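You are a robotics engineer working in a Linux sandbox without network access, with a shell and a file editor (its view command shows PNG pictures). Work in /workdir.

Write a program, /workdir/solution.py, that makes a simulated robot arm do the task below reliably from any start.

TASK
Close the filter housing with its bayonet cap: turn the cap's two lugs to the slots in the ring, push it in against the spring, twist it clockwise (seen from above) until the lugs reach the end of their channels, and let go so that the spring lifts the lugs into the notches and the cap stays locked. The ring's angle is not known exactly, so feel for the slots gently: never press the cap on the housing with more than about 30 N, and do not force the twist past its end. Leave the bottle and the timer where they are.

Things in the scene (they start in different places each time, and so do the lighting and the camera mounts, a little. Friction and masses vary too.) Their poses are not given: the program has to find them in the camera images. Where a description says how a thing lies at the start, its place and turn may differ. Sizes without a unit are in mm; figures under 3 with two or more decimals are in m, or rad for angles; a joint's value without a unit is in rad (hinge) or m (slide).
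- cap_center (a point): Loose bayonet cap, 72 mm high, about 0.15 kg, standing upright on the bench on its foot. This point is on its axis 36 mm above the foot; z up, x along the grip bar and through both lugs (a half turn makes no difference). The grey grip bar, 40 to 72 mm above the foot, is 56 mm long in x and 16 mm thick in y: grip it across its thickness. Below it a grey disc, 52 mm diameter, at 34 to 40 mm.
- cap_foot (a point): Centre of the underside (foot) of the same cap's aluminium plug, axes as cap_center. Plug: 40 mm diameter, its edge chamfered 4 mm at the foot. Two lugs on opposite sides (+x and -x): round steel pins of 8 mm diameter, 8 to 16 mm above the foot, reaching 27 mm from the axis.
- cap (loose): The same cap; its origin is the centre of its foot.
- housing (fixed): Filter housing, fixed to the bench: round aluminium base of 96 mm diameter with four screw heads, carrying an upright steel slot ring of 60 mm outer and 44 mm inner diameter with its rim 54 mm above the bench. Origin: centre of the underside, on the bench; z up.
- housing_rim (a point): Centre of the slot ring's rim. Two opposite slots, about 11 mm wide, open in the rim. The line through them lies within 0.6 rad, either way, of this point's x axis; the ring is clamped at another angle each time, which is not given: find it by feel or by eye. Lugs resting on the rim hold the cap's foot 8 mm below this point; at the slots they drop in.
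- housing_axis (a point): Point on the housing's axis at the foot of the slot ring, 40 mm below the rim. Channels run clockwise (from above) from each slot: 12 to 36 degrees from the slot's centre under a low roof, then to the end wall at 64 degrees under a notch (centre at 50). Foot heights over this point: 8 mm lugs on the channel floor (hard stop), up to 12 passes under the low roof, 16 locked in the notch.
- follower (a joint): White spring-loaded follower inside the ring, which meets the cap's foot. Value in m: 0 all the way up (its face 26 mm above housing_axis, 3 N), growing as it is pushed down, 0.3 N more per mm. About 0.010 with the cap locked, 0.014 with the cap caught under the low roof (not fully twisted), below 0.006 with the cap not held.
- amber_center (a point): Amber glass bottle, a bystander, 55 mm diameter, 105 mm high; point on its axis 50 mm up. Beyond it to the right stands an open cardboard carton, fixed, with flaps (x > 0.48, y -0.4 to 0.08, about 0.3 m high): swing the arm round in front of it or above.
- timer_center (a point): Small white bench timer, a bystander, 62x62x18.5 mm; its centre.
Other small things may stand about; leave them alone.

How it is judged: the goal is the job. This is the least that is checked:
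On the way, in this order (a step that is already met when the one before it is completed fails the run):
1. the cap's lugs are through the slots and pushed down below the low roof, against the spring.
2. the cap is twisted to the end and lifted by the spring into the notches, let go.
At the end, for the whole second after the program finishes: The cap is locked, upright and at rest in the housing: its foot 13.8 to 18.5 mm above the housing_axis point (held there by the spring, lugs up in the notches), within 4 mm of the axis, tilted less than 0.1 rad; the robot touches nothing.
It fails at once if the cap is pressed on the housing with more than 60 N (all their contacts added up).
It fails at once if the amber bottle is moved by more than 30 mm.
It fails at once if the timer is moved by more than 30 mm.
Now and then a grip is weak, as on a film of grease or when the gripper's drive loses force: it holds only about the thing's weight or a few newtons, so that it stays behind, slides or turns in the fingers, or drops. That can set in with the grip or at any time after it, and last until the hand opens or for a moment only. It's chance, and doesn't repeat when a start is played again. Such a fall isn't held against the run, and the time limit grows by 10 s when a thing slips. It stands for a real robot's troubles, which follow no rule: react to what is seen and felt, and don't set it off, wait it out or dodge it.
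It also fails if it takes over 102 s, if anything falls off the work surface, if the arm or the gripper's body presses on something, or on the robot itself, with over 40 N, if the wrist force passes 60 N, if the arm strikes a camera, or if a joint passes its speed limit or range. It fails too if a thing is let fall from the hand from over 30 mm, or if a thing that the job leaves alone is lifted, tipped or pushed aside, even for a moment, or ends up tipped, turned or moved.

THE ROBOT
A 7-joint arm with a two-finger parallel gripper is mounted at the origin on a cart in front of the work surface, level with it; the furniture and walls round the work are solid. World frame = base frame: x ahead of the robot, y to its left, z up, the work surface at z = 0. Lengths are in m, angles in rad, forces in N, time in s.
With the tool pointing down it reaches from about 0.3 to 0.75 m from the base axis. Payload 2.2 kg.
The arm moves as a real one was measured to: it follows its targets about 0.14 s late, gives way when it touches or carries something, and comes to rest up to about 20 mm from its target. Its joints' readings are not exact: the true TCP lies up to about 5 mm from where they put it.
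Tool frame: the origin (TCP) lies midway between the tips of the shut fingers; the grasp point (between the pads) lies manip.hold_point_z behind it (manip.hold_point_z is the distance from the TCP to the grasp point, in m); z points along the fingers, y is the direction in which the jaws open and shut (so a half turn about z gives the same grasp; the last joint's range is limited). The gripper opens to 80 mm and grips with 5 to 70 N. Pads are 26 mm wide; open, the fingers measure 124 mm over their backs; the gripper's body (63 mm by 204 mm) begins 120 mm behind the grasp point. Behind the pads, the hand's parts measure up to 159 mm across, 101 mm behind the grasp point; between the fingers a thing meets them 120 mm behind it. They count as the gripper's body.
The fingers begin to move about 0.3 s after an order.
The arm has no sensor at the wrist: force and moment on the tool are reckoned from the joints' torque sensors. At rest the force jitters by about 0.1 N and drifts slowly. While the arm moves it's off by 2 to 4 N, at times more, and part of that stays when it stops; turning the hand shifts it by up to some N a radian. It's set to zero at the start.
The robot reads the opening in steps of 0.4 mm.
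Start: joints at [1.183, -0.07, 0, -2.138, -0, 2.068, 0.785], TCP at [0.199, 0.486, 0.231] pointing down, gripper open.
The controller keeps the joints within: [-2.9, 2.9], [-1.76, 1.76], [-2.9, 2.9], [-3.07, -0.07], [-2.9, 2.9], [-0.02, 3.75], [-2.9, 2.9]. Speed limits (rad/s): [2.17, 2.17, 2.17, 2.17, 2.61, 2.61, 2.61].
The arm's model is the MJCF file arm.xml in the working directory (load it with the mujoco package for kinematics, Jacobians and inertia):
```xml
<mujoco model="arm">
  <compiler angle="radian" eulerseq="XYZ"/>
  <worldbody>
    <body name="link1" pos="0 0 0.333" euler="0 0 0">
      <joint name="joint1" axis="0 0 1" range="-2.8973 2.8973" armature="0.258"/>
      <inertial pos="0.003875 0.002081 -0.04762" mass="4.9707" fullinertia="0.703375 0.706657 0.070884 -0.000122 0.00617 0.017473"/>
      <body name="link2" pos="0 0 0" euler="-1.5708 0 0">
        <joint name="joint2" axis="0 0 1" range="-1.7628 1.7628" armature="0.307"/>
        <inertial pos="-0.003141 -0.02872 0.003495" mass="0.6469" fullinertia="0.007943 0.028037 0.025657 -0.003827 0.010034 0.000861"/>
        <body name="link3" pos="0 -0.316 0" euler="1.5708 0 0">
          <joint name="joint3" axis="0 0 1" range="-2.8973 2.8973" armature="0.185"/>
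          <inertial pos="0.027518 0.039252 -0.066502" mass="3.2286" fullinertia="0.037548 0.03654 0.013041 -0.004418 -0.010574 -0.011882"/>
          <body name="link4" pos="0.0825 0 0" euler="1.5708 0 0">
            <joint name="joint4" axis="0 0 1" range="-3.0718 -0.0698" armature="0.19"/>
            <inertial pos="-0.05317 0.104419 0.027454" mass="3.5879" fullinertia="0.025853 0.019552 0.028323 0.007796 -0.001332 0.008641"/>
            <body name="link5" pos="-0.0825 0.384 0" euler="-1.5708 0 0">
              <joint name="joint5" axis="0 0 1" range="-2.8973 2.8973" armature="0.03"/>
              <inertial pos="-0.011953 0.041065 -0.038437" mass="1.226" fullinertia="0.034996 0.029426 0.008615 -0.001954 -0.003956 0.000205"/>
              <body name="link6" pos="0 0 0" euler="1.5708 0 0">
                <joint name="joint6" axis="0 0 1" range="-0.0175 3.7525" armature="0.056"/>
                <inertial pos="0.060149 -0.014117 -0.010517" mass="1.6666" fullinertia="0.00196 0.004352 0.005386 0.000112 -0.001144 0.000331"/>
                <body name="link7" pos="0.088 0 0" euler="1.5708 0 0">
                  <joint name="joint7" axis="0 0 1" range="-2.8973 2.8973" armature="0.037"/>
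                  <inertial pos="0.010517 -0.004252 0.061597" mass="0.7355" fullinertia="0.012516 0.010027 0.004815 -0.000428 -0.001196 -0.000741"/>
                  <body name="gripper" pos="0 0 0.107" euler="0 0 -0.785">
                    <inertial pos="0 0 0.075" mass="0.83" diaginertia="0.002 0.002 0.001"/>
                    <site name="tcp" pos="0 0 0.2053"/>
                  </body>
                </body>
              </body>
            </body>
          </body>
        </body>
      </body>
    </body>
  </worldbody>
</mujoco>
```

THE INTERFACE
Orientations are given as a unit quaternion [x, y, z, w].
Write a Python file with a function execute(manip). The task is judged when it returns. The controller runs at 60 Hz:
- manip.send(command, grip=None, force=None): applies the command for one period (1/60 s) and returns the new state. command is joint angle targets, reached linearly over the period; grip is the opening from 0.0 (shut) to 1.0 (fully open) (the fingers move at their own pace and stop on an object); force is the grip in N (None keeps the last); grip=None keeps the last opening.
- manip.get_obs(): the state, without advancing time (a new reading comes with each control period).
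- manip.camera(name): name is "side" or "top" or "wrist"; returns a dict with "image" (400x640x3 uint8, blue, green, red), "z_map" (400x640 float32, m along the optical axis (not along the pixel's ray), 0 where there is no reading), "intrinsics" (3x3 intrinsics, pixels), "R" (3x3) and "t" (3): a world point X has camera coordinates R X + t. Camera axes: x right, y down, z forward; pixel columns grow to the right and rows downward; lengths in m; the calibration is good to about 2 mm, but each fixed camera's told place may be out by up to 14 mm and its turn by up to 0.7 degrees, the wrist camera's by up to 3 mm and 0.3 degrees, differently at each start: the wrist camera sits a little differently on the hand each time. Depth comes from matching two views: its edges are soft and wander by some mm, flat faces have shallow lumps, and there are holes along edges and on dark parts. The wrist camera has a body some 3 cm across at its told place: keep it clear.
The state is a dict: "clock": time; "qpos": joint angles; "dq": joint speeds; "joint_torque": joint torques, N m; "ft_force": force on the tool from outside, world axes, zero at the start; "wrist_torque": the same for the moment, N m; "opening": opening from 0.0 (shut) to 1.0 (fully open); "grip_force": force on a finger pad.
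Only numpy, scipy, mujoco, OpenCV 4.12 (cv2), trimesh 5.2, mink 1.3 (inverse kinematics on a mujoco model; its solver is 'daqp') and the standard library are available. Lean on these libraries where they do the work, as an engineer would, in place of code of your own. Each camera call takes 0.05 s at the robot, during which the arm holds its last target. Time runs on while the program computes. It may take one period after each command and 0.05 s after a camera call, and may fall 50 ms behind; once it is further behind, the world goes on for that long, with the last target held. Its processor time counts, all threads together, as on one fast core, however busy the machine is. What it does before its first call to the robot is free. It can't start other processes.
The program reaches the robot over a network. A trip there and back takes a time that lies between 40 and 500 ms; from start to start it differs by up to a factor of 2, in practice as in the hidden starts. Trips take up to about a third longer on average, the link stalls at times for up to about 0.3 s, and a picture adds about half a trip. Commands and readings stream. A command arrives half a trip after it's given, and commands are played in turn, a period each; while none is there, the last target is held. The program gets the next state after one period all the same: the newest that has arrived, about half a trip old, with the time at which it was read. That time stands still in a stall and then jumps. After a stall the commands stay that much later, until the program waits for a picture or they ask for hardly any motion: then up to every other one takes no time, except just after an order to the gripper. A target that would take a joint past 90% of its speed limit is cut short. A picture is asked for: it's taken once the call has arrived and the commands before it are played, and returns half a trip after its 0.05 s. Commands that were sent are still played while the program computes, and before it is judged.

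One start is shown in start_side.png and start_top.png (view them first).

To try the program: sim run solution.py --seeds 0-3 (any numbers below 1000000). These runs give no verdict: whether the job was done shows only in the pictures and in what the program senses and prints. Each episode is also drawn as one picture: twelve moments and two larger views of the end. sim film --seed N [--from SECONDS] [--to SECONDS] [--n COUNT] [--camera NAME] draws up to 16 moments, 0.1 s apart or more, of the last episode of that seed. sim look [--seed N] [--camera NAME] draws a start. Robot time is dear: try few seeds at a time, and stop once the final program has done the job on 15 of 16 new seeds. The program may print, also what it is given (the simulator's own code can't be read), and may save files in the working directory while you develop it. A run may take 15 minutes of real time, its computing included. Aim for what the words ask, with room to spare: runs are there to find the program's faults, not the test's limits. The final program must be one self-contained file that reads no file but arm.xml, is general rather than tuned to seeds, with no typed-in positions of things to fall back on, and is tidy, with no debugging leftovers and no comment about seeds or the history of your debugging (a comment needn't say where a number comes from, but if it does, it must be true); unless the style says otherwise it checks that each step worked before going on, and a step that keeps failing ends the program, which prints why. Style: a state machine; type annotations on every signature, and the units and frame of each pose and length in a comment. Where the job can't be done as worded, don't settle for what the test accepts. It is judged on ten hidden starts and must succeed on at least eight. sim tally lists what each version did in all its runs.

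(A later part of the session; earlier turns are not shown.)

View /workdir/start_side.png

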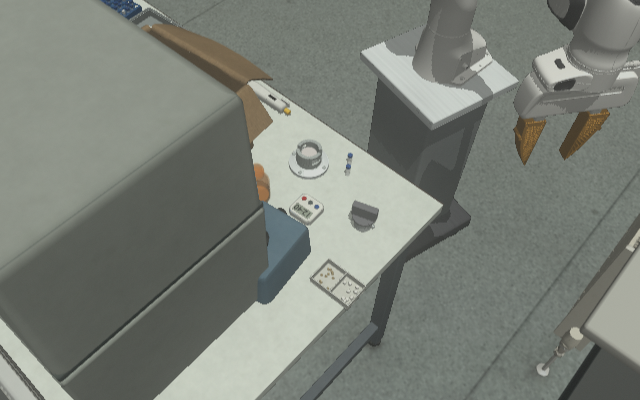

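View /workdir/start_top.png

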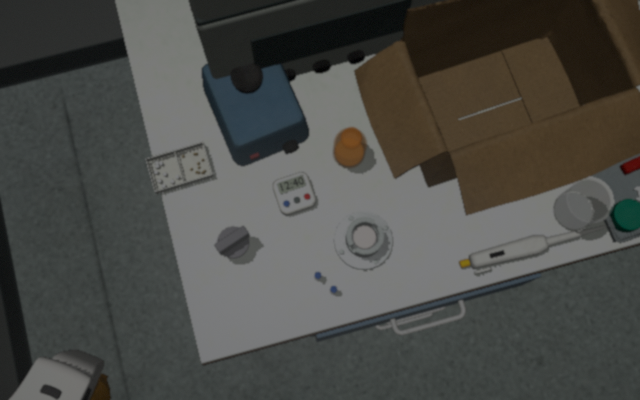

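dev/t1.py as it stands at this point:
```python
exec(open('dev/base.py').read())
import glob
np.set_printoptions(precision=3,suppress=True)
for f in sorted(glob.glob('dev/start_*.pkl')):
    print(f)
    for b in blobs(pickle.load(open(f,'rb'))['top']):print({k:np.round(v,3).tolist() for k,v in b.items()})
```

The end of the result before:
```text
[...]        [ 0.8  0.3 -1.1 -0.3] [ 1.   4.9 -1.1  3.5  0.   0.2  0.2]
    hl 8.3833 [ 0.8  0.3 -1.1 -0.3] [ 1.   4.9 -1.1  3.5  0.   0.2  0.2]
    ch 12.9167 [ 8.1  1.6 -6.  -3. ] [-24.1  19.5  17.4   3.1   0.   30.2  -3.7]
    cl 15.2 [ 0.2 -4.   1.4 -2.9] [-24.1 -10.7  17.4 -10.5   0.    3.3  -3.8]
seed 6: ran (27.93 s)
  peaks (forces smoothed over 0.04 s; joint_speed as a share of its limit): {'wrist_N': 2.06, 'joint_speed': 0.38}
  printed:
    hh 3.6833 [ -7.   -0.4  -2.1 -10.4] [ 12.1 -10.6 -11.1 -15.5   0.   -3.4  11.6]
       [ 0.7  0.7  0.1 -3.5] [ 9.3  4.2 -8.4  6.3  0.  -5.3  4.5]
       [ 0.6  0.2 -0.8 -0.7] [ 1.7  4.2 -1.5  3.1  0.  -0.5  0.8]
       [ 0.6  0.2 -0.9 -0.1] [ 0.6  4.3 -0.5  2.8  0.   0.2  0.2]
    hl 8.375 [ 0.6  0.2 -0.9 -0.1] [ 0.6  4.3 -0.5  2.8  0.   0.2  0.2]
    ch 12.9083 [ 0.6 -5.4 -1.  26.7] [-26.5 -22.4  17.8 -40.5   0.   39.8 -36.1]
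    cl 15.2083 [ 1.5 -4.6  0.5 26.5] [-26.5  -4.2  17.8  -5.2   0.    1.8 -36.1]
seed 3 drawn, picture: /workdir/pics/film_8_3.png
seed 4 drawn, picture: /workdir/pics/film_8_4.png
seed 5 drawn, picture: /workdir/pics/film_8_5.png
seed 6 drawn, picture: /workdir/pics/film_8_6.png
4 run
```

```bash
cd /workdir; python -c "import matplotlib; print('mpl')"; cat > dev/t2.py <<'E'
exec(open('dev/base.py').read())
import glob
rows=[];r2=[]
for f in sorted(glob.glob('dev/e1_*.pkl')):
    D=pickle.load(open(f,'rb'));print(f);r=[]
    for n,c,o in D['pics'][1::2]:
        P,ok,w=level(c);print(n,w);h=cv2.applyColorMap(np.clip((P[...,2]+.01)/.1*255,0,255).astype('u1'),cv2.COLORMAP_TURBO);h[~ok]=0
        r+=[cv2.resize(x[60:300,200:460],None,fx=1.8,fy=1.8,interpolation=cv2.INTER_CUBIC) for x in(c['image'],h)]
    rows.append(np.hstack(r))
cv2.imwrite('dev/a.png',np.vstack(rows))
E
python dev/t2.py
```

View /workdir/dev/a.png

View /workdir/pics/film_8_3.png

```text
dev/e1_2638.pkl
hl [-0.00727207  0.00401306 -0.00096064]
cl [-0.0057666   0.00557778 -0.0008048 ]
dev/e1_4034.pkl
hl [-0.00376898  0.0054917   0.0002548 ]
cl [-0.00224259  0.00663922 -0.00157748]
dev/e1_4198.pkl
hl [-0.0051647   0.00679     0.00289884]
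cl [-0.00517315  0.01015132  0.00071897]
dev/e1_838.pkl
hl [-0.00761425  0.00641576  0.00275516]
cl [-0.00469934  0.00659748  0.0029466 ]
Traceback (most recent call last):
  File "<string>", line 1, in <module>
    import matplotlib; print('mpl')
    ^^^^^^^^^^^^^^^^^
ModuleNotFoundError: No module named 'matplotlib'
```

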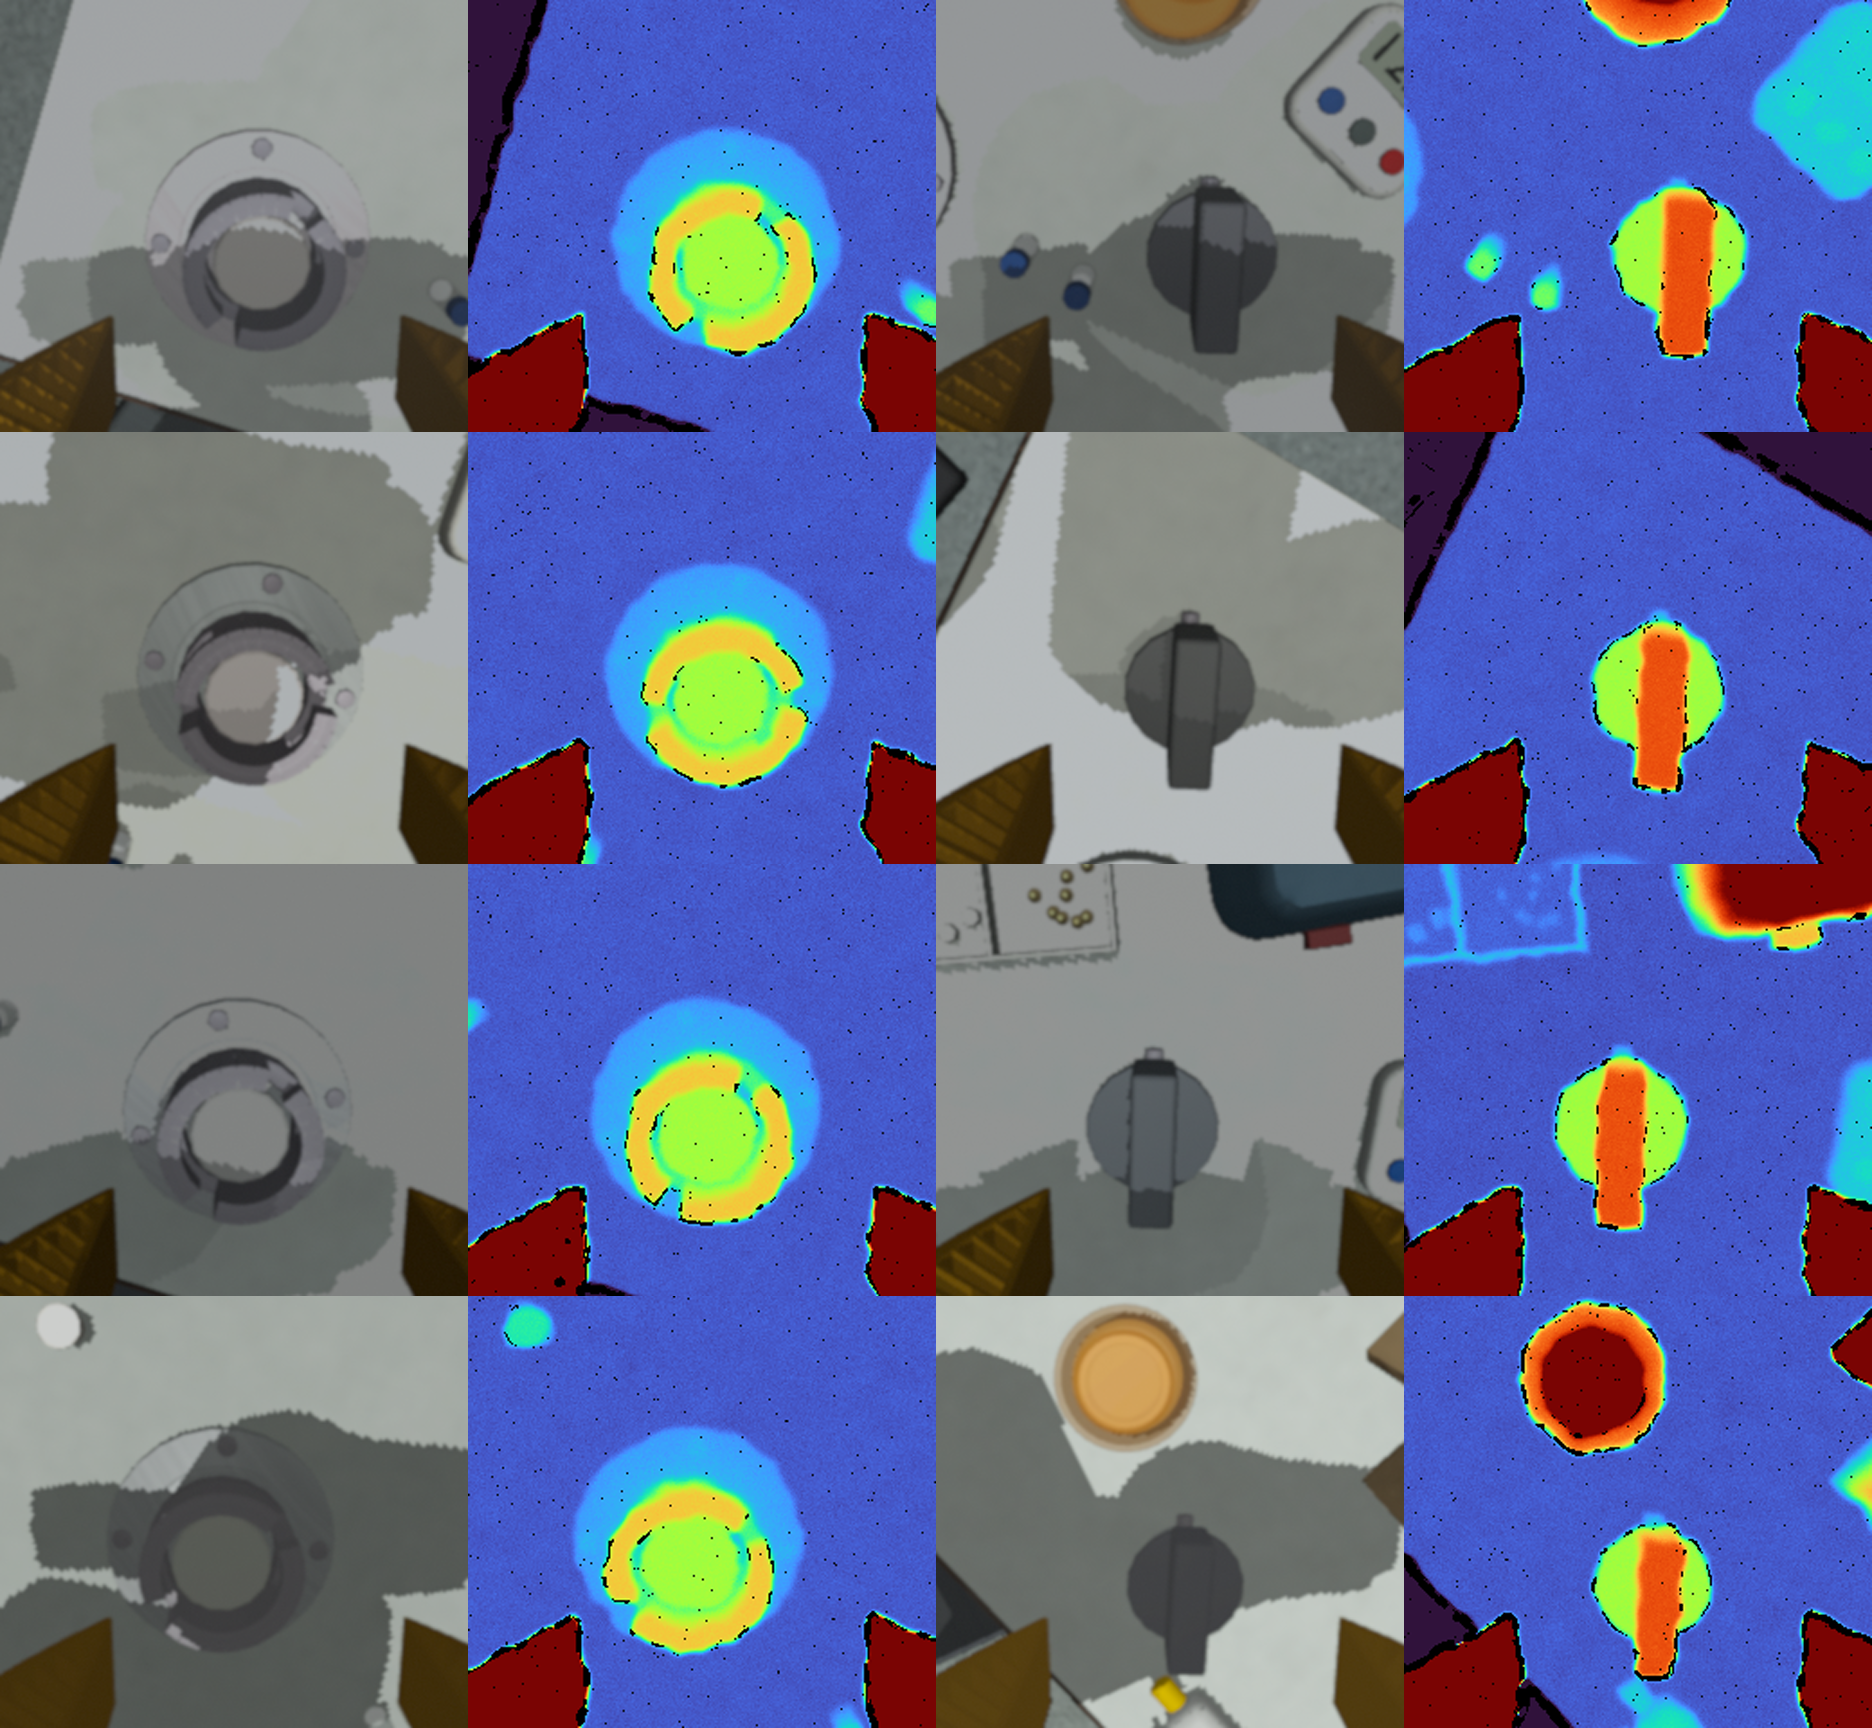

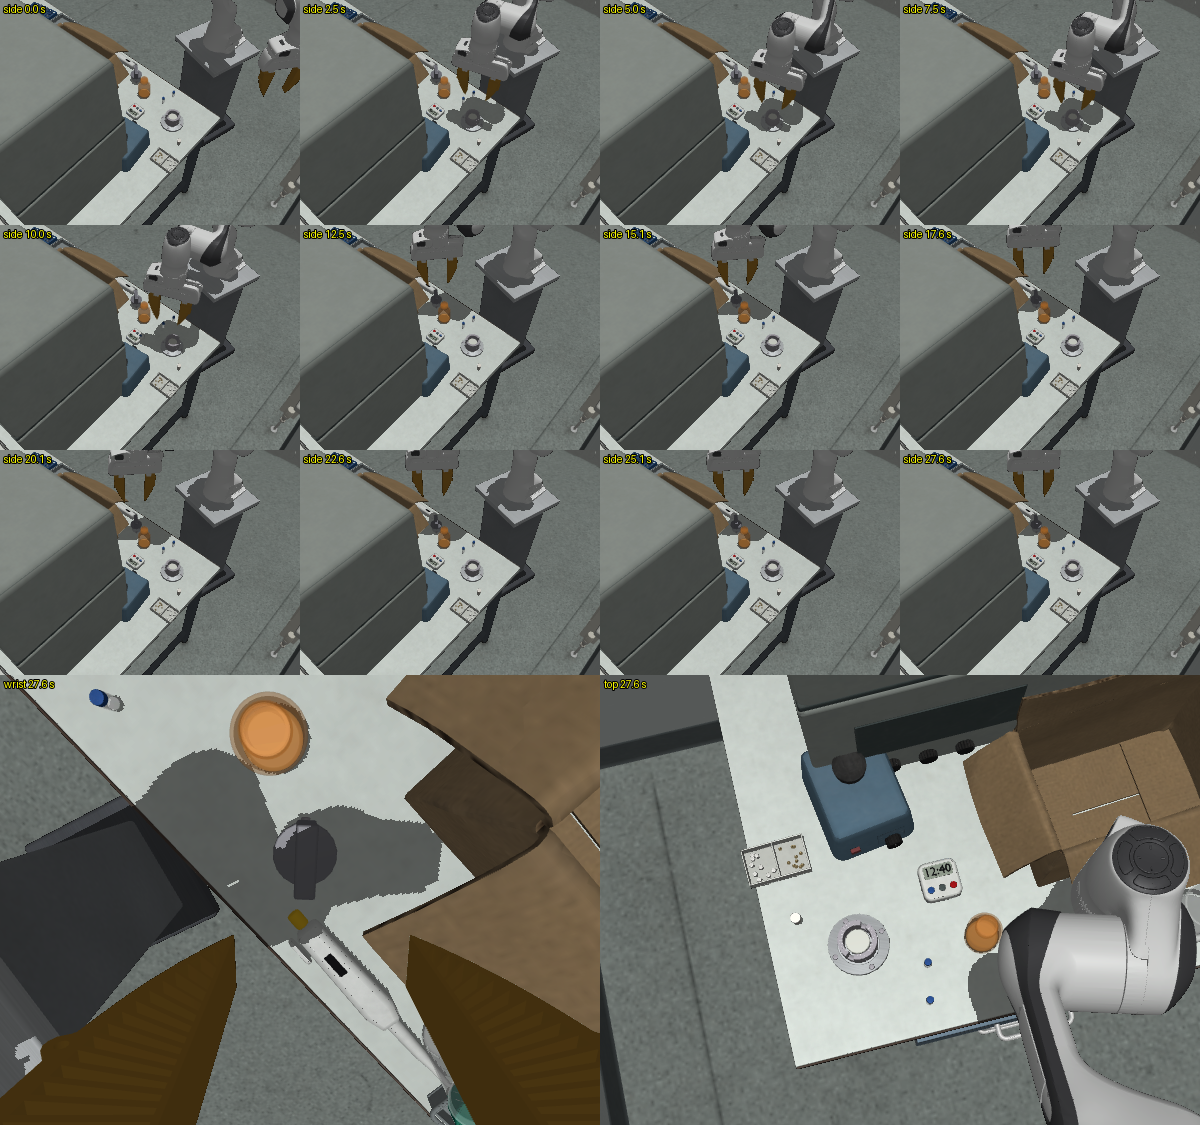

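```bash
cd /workdir; for s in $(seq 7 54); do sim look --seed $s --camera top; done > dev/looks.txt; cat > dev/t3.py <<'E'
exec(open('dev/base.py').read())
np.set_printoptions(precision=1,suppress=True,linewidth=200)
fs=[l.split()[-1] for l in open('dev/looks.txt')];ims=[]
for i,f in enumerate(fs):
    im=cv2.convertScaleAbs(cv2.resize(cv2.resize(cv2.imread(f),(640,400))[70:350,160:540],(285,210)),alpha=1.4);cv2.putText(im,str(i+7),(5,20),0,.7,(0,0,255),2);ims.append(im)
cv2.imwrite('dev/a.png',np.vstack([np.hstack(ims[i:i+6]) for i in range(0,48,6)]))
D=pickle.load(open('dev/e1_838.pkl','rb'))
for l in D['log'][560:900:12]:print(l['clock'],l['ref']*1000,l['x']*1000,l['ft_force'],l['wrist_torque']*10)
r=[]
for n,c,o in D['pics'][2:]:
    P,ok,w=level(c);h=cv2.applyColorMap(np.clip((P[...,2]+.01)/.3*255,0,255).astype('u1'),cv2.COLORMAP_TURBO);h[~ok]=0
    h=cv2.resize(cv2.addWeighted(h,.3,c['image'],1,0),None,fx=2.5,fy=2.5)
    for v in range(20,400,30):
      for u in range(320,640,45):
        cv2.circle(h,(int(u*2.5),int(v*2.5)),2,(0,0,255),-1);cv2.putText(h,'%d,%d,%d'%tuple(P[v,u]*1000),(int(u*2.5),int(v*2.5)),0,.45,(255,255,255))
    r.append(h[:,600:])
cv2.imwrite('dev/b.png',r[0])
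for f in('2638','4198'):
  D=pickle.load(open(f'dev/e1_{f}.pkl','rb'));q0=D['log'][D['i0']]['qpos']
  for l in D['log'][D['i0']::20]:print(l['clock'],(l['cmd']-l['qpos'])*1000,(l['qpos']-q0)*1000,l['ft_force'],l['wrist_torque']*10)
E
python dev/t3.py
```

View /workdir/dev/a.png

View /workdir/dev/b.png

```text
9.825 [478.5 235.6 160.  655.7] [484.2 261.  154.8 619.9] [-0.1  0.1 -1.4] [ 0.4  1.  -0.1]
10.025 [478.8 205.6 160.  707. ] [487.3 243.9 153.3 650.8] [ 0.5  1.6 -1.7] [1.2 0.5 0.3]
10.225 [479.2 167.8 160.  771.6] [488.2 214.5 153.  698.6] [ 0.2 -0.5 -1.8] [-0.1  0.6 -0.4]
10.425 [479.6 125.9 160.  843.4] [487.8 176.  154.  760. ] [-1.   0.5 -1.2] [0.6 1.2 0.4]
10.6333 [480.   84.  160.  915.2] [486.6 131.1 154.8 832.7] [-0.3 -0.6 -2. ] [-0.7  0.7 -0.2]
10.8333 [480.3  46.3 160.  979.8] [485.8  87.9 155.1 903.7] [-1.1  0.7 -0.7] [0.4 0.8 0.5]
11.0333 [ 480.6   16.3  160.  1031.2] [485.2  49.  155.1 968.6] [-0.2 -0.6 -2.2] [-1.   0.6  0. ]
11.2083 [ 480.8   -3.8  160.  1065.6] [ 484.8   21.2  155.  1015.3] [-0.1 -1.1 -1.2] [-1.3  0.3 -0.1]
11.425 [ 480.9  -13.8  160.  1082.7] [ 483.2   15.2  155.2 1066.1] [-2.  10.  -1.9] [27.1  5.4  3.8]
11.6167 [ 480.9  -16.2  160.  1086.9] [ 482.    13.2  155.2 1104.1] [-3.1 12.9 -0.1] [34.1  8.2  4.7]
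11.825 [ 480.9  -16.2  160.  1086.9] [ 481.4   12.4  155.3 1121.7] [-3.7 13.2 -0.2] [35.9  8.9  5. ]
12.0167 [ 480.9  -16.2  160.  1086.9] [ 481.3   12.3  155.3 1124.8] [-3.4 13.5 -0.3] [35.5  9.1  5. ]
12.225 [ 480.9  -16.2  160.  1086.9] [ 481.3   12.3  155.3 1125.1] [-3.4 13.5 -0.4] [35.5  8.9  4.9]
12.4333 [ 480.9  -16.2  160.  1086.9] [ 481.3   12.3  155.3 1125.2] [-3.3 13.5 -0.4] [35.4  9.   4.9]
12.6333 [ 480.9  -16.2  160.  1086.9] [ 481.3   12.3  155.3 1125.2] [-3.3 13.5 -0.4] [35.4  8.9  5. ]
12.9917 [ 480.9  -16.2  158.9 1086.9] [ 481.3   12.3  155.3 1125.2] [-3.3 13.5 -0.4] [35.5  9.   4.9]
13.2083 [ 480.9  -16.2  150.6 1086.9] [ 481.2   12.3  155.2 1125.3] [-2.9 13.6  0.2] [35.3  7.8  5. ]
13.4083 [ 480.9  -16.2  136.3 1086.9] [ 481.4   12.3  154.6 1125.7] [-5.3 13.6  6.1] [33.4 11.8  4.2]
13.6083 [ 480.9  -16.2  124.1 1086.9] [ 481.8   12.2  153.6 1125.7] [-8.8 13.7 14.1] [30.8 18.   3.2]
13.8167 [ 480.9  -16.2  120.  1086.9] [ 482.4   12.2  152.5 1125.7] [-12.1  13.4  21.6] [29.2 21.5  3.1]
14.025 [ 480.9  -16.2  120.  1086.9] [ 482.7   12.1  152.1 1125.7] [-12.5  13.7  22.5] [29.  21.5  3.4]
14.2167 [ 480.9  -16.2  120.  1086.9] [ 482.8   12.1  152.  1125.7] [-12.7  14.   22.5] [29.2 21.8  3.4]
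14.4167 [ 480.9  -16.2  120.  1086.9] [ 482.8   12.1  152.  1125.7] [-12.7  13.9  22.5] [28.9 21.8  3.5]
14.6167 [ 480.9  -16.2  120.  1086.9] [ 482.8   12.1  152.  1125.7] [-12.7  13.9  22.5] [29.1 21.9  3.5]
14.825 [ 480.9  -16.2  120.  1086.9] [ 482.8   12.1  152.  1125.7] [-12.7  14.   22.5] [29.3 21.8  3.5]
15.3583 [ 480.9  -16.2  122.1 1086.9] [ 482.7   12.1  152.  1125.7] [-12.8  13.9  22.5] [29.2 21.7  3.4]
15.5417 [ 480.9  -16.2  138.8 1086.9] [ 482.8   12.1  152.2 1125.7] [-12.3  13.8  19.4] [29.8 22.2  3.6]
15.7417 [ 480.9  -16.2  167.5 1086.9] [ 482.4   12.2  153.  1125.9] [-4.2 13.3  7.6] [32.8  9.3  5.2]
15.9583 [ 480.9  -16.2  191.7 1086.9] [ 480.    10.3  157.  1122.4] [-1.6  8.4 -1.8] [24.   6.7  2.9]
17.3417 [-18.  -14.2  17.1   4.6  -0.  -21.9 -13.1] [0. 0. 0. 0. 0. 0. 0.] [ 1.2  2.1 -1.2] [ 4.2 -1.6  0.6]
17.675 [-13.   -9.2  20.6   9.6   5.  -16.9  -8.1] [-0.  -0.   1.5  0.   0.   0.  -0. ] [ 1.9  2.1 -0.7] [ 3.9 -2.5  0.9]
18.0083 [ -8.   -4.2  17.3  13.8  10.  -11.9  -3.1] [-0.  -0.   9.8  0.7  0.   0.  -0. ] [ 1.2  0.4 -0.4] [ 0.9 -1.4  0.6]
18.3333 [-3.   0.8 14.5 15.8 15.  -6.9  1.9] [ 0.  -0.  17.6  3.8  0.   0.  -0. ] [ 2.2 -0.7 -1. ] [-0.4 -3.   1.5]
18.6667 [ 2.   5.8 11.8 17.9 20.  -1.9  6.9] [ 0.  -0.  25.4  6.7 -0.   0.  -0. ] [ 0.4 -0.5 -0.4] [-0.4 -0.   0.2]
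19.0083 [ 7.  10.8  8.5 19.8 24.5  3.1 11.9] [ 0.  -0.  33.6  9.8  0.5  0.  -0. ] [ 1.  -0.3 -0.1] [-0.3 -0.8  0.7]
19.3417 [10.5 15.8  6.5 21.9 24.1  7.5 16.9] [ 1.5 -0.  40.6 12.6  5.8  0.7 -0. ] [ 0.8  0.4 -0.4] [ 1.  -0.6  0.4]
19.6667 [ 1.9 10.4 -1.9 15.3 15.5 -0.1 11.8] [ 5.1  0.4 44.  14.2  9.5  3.3  0.1] [ 1.2  1.4 -0.1] [ 2.2 -1.1  0.5]
20.0083 [-3.1  5.4 -6.4 10.3 10.5 -5.1  6.8] [ 5.1  0.5 43.5 14.2  9.5  3.3  0.1] [ 1.1  1.6 -0.6] [ 2.9 -1.   0.5]
20.3417 [ -7.3   0.4  -4.5   5.3   5.5 -10.1   1.8] [ 4.3  0.5 36.6 14.2  9.5  3.3  0.1] [0.9 2.  0.2] [ 2.9 -0.7  0.4]
20.675 [ -7.7  -4.6  -4.6   0.3   0.5 -15.1  -3.2] [-0.3  0.5 31.7 14.2  9.5  3.3  0.1] [0.3 2.7 0. ] [4.1 0.3 0.2]
21.0083 [ -8.   -9.6  -4.9  -4.7  -4.5 -15.9  -8.2] [-5.   0.5 27.  14.2  9.5 -1.   0.1] [-0.9  3.3 -0.2] [ 5.   2.1 -0.7]
21.3333 [ -8.4 -14.6  -5.3  -9.1  -9.5 -15.4 -13.2] [-9.6  0.5 22.4 13.7  9.5 -6.4  0.1] [-0.2  2.3  0.5] [ 3.3  0.8 -0.1]
21.6833 [ -8.3 -19.6  -5.3 -12.3 -14.5 -15.5 -15.9] [-14.6   0.5  17.4  11.8   9.5 -11.4  -2.2] [0.7 3.8 1.8] [ 4.7 -0.6  0.3]
22.0 [ -8.4 -24.6  -5.5 -15.7 -19.5 -15.9 -14.7] [-19.6   0.5  12.6  10.3   9.5 -15.9  -8.4] [1.4 3.3 0.6] [ 5.  -1.7  0.7]
22.3333 [ -8.3 -29.6  -5.5 -19.  -23.  -16.2 -13.6] [-24.6   0.5   7.6   8.6   8.  -20.7 -14.6] [1.2 3.8 0.3] [ 5.8 -1.7  0.4]
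22.675 [ -8.2 -34.6  -5.4 -22.3 -23.  -16.2 -13.5] [-29.8   0.5   2.5   6.8   2.9 -25.6 -19.6] [ 1.   2.8 -0.1] [ 4.5 -1.5  0.4]
23.0083 [ -8.2 -39.6  -5.4 -25.6 -23.  -16.4 -13.6] [-34.8   0.4  -2.5   5.1  -2.  -30.4 -24.5] [1.4 2.9 0.2] [ 4.5 -2.3  0.5]
23.3417 [ -8.2 -41.4  -5.4 -26.9 -23.  -16.2 -13.7] [-39.8  -2.8  -7.5   1.5  -7.  -35.7 -29.4] [-0.2  1.9  0.9] [ 2.8  0.2 -0.4]
23.675 [  0.6 -31.9   3.1 -17.7 -14.9  -7.8  -4.9] [-43.6  -7.3 -11.   -2.7 -10.2 -39.1 -33.2] [ 0.6  2.4 -0.3] [ 4.4 -1.2  0.3]
24.0083 [  5.6 -26.8   7.8 -12.7  -9.9  -2.8   0.1] [-43.6  -7.4 -10.7  -2.7 -10.1 -39.1 -33.2] [ 0.6  2.2 -0.1] [ 4.  -1.2  0.1]
24.325 [ 10.1 -21.8   6.2  -7.7  -4.9   2.2   5.1] [-43.   -7.4  -4.1  -2.7 -10.2 -39.1 -33.2] [ 0.6  1.2 -0.1] [ 2.3 -1.1  0.2]
24.6667 [ 10.3 -16.8   6.   -2.7   0.1   7.2  10.1] [-38.3  -7.4   1.1  -2.7 -10.1 -39.1 -33.2] [1.5 1.2 0.3] [ 2.4 -2.4  0.8]
25.0083 [ 10.5 -11.8   6.2   2.3   5.1   7.5  15.1] [-33.5  -7.4   5.9  -2.7 -10.2 -34.3 -33.2] [-0.3  0.4  0.1] [ 1.2  0.4 -0.3]
25.3417 [10.8 -6.8  6.5  6.9 10.1  6.5 20.1] [-28.7  -7.4  10.6  -2.4 -10.2 -28.4 -33.2] [ 0.1 -0.7 -0.6] [-0.1 -0.1  0.1]
25.675 [ 6.6 -6.8  2.6  5.4 10.1  2.9 19.7] [-24.5  -7.4  14.5  -0.8 -10.2 -24.7 -32.8] [ 1.4  0.8 -0.5] [ 1.9 -2.   0.7]
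25.9833 [ 6.3 -6.8  2.5  5.3 10.1  2.8 19.7] [-24.3  -7.4  14.6  -0.7 -10.2 -24.6 -32.8] [ 1.6  0.8 -0.1] [ 1.8 -2.3  0.8]
17.5083 [  8.   -7.   -0.9   6.6  -0.  -18.6  22.7] [0. 0. 0. 0. 0. 0. 0.] [ 1.7 -2.8 -0.9] [-2.3 -2.7  4.8]
17.8417 [ 12.4  -2.    4.   11.7   5.  -13.6  27.3] [ 0.6 -0.   0.  -0.  -0.   0.   0.4] [ 1.8 -3.  -1.2] [-2.1 -3.1  5.1]
18.175 [11.3  3.   5.9 16.6 10.  -8.6 26. ] [ 6.7 -0.   3.2  0.  -0.   0.   6.7] [ 0.9 -2.7  0.1] [-3.8 -0.6  3.2]
18.5083 [11.   8.   5.6 21.4 15.  -3.6 24.1] [12.  -0.   8.5  0.3 -0.  -0.  13.6] [ 1.3 -2.8  0.7] [-4.8 -1.1  4.2]
18.8417 [11.1 13.   5.3 24.3 20.   1.4 22.5] [16.9  0.  13.7  2.3 -0.   0.  20.2] [ 0.8 -3.6 -0.6] [-4.  -1.1  3.8]
19.15 [11.5 18.   5.6 27.3 23.3  6.4 21.8] [21.5  0.  18.5  4.3  1.6  0.  25.8] [ 2.2 -2.1  0. ] [-2.9 -2.8  5.1]
19.4917 [11.4 20.4  5.5 28.9 23.2  8.1 21.8] [26.6  2.6 23.6  7.7  6.7  3.3 30.9] [ 1.4 -3.3  0.5] [-5.7 -1.3  4.6]
19.8083 [ 1.9 10.5 -3.6 19.4 14.5 -1.  12.3] [31.1  7.5 27.7 12.3 10.4  7.4 35.4] [ 1.3 -2.9  1.5] [-7.  -0.4  4.3]
20.15 [-3.2  5.1 -7.7 14.2  9.5 -6.   7.2] [31.2  7.8 26.7 12.5 10.4  7.4 35.4] [ 1.4 -1.6  1.7] [-5.  -0.6  3.5]
20.5 [ -6.3   0.1  -7.2   9.2   4.5 -11.    2.2] [29.3  7.8 21.2 12.5 10.4  7.4 35.4] [-0.5 -1.6  1.1] [-4.1  2.1  0.3]
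20.8417 [ -7.8  -4.9  -7.8   4.2  -0.5 -16.   -2.8] [25.8  7.8 16.8 12.5 10.4  7.4 35.4] [ 0.2 -0.8  0.3] [-1.5  0.3  1. ]
21.175 [ -7.7  -9.9  -7.7  -0.8  -5.5 -20.8  -7.8] [20.7  7.8 11.8 12.5 10.4  7.2 35.4] [ 0.4 -1.5 -0. ] [-1.9 -0.1  1.8]
21.4833 [ -8.5 -14.9  -8.1  -5.8 -10.5 -21.5 -12.8] [16.5  7.8  7.2 12.5 10.4  2.9 35.4] [-0.4 -0.9  0.6] [-2.2  1.5  0.1]
21.8417 [ -8.4 -19.9  -7.7 -10.8 -15.5 -20.4 -17.2] [11.4  7.8  1.8 12.5 10.4 -3.2 34.9] [ 0.9 -0.8 -0.2] [-0.5 -1.3  2.1]
22.175 [ -8.4 -24.9  -7.4 -15.8 -20.5 -19.7 -16.4] [ 6.4  7.8 -3.5 12.5 10.4 -8.9 29. ] [-0.2  0.   0.6] [-0.5  1.  -0.2]
22.5167 [ -8.3 -29.9  -7.  -20.8 -25.  -18.8 -14.7] [  1.3   7.8  -8.9  12.5  10.  -14.8  22.4] [-0.3 -0.6 -0.7] [ 0.8  0.1 -0. ]
22.8333 [ -8.5 -34.9  -7.3 -25.8 -25.7 -18.3 -15. ] [ -3.5   7.8 -13.7  12.5   5.7 -20.3  17.6] [0.3 0.2 0.3] [0.2 0.  0.3]
23.175 [ -8.4 -38.8  -7.1 -30.8 -25.6 -16.6 -15. ] [ -8.6   6.8 -18.8  12.5   0.5 -27.   12.6] [ 0.8 -1.4  0.4] [-1.9 -0.9  2.4]
23.5 [ -8.5 -39.8  -7.2 -32.8 -25.7 -15.7 -15.2] [-13.5   2.8 -23.8   9.4  -4.3 -32.9   7.8] [-0.6 -1.4  0.1] [-1.3  1.   0.3]
23.8333 [  1.5 -29.8   2.8 -22.7 -15.7  -5.6  -5.2] [-18.5  -2.2 -28.8   4.3  -9.3 -38.    2.9] [ 0.9 -0.2 -0.3] [ 1.6 -1.5  1.6]
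24.175 [  8.1 -23.    8.9 -16.  -10.    0.2   1.3] [-20.1  -4.  -29.9   2.6 -10.1 -38.8   1.4] [ 1.3 -1.8 -1. ] [ 0.2 -2.6  3.5]
24.475 [ 12.6 -18.1   9.  -11.   -5.    5.2   6.3] [-19.6  -4.  -24.9   2.6 -10.1 -38.8   1.4] [ 1.2 -3.9 -0. ] [-4.3 -1.8  5.2]
24.8417 [ 12.3 -13.1   7.9  -6.    0.   10.2  11.3] [-14.3  -4.  -18.9   2.6 -10.  -38.8   1.4] [ 1.1 -3.3  1. ] [-5.5 -0.7  4.6]
25.1583 [12.8 -8.1  8.1 -1.   5.  15.  16.3] [ -9.8  -4.  -14.1   2.6 -10.  -38.6   1.3] [ 1.2 -2.6  0.9] [-4.2 -1.   4.1]
25.5 [13.  -3.1  8.   4.  10.  14.8 21.3] [ -5.   -4.   -8.9   2.6 -10.1 -33.4   1.4] [ 1.3 -2.7  0.4] [-3.5 -1.5  4.2]
25.8417 [ 8.1 -3.1  2.8  4.  10.   8.9 21. ] [ -0.1  -4.   -3.8   2.6 -10.  -27.5   1.7] [ 1.9 -2.9  0.3] [-3.8 -2.3  5.1]
26.1833 [ 5.8 -3.1  1.1  4.  10.   7.1 19.3] [  2.2  -4.   -2.    2.6 -10.  -25.7   3.3] [ 0.7 -3.3 -0.3] [-3.5 -0.9  3.7]
```

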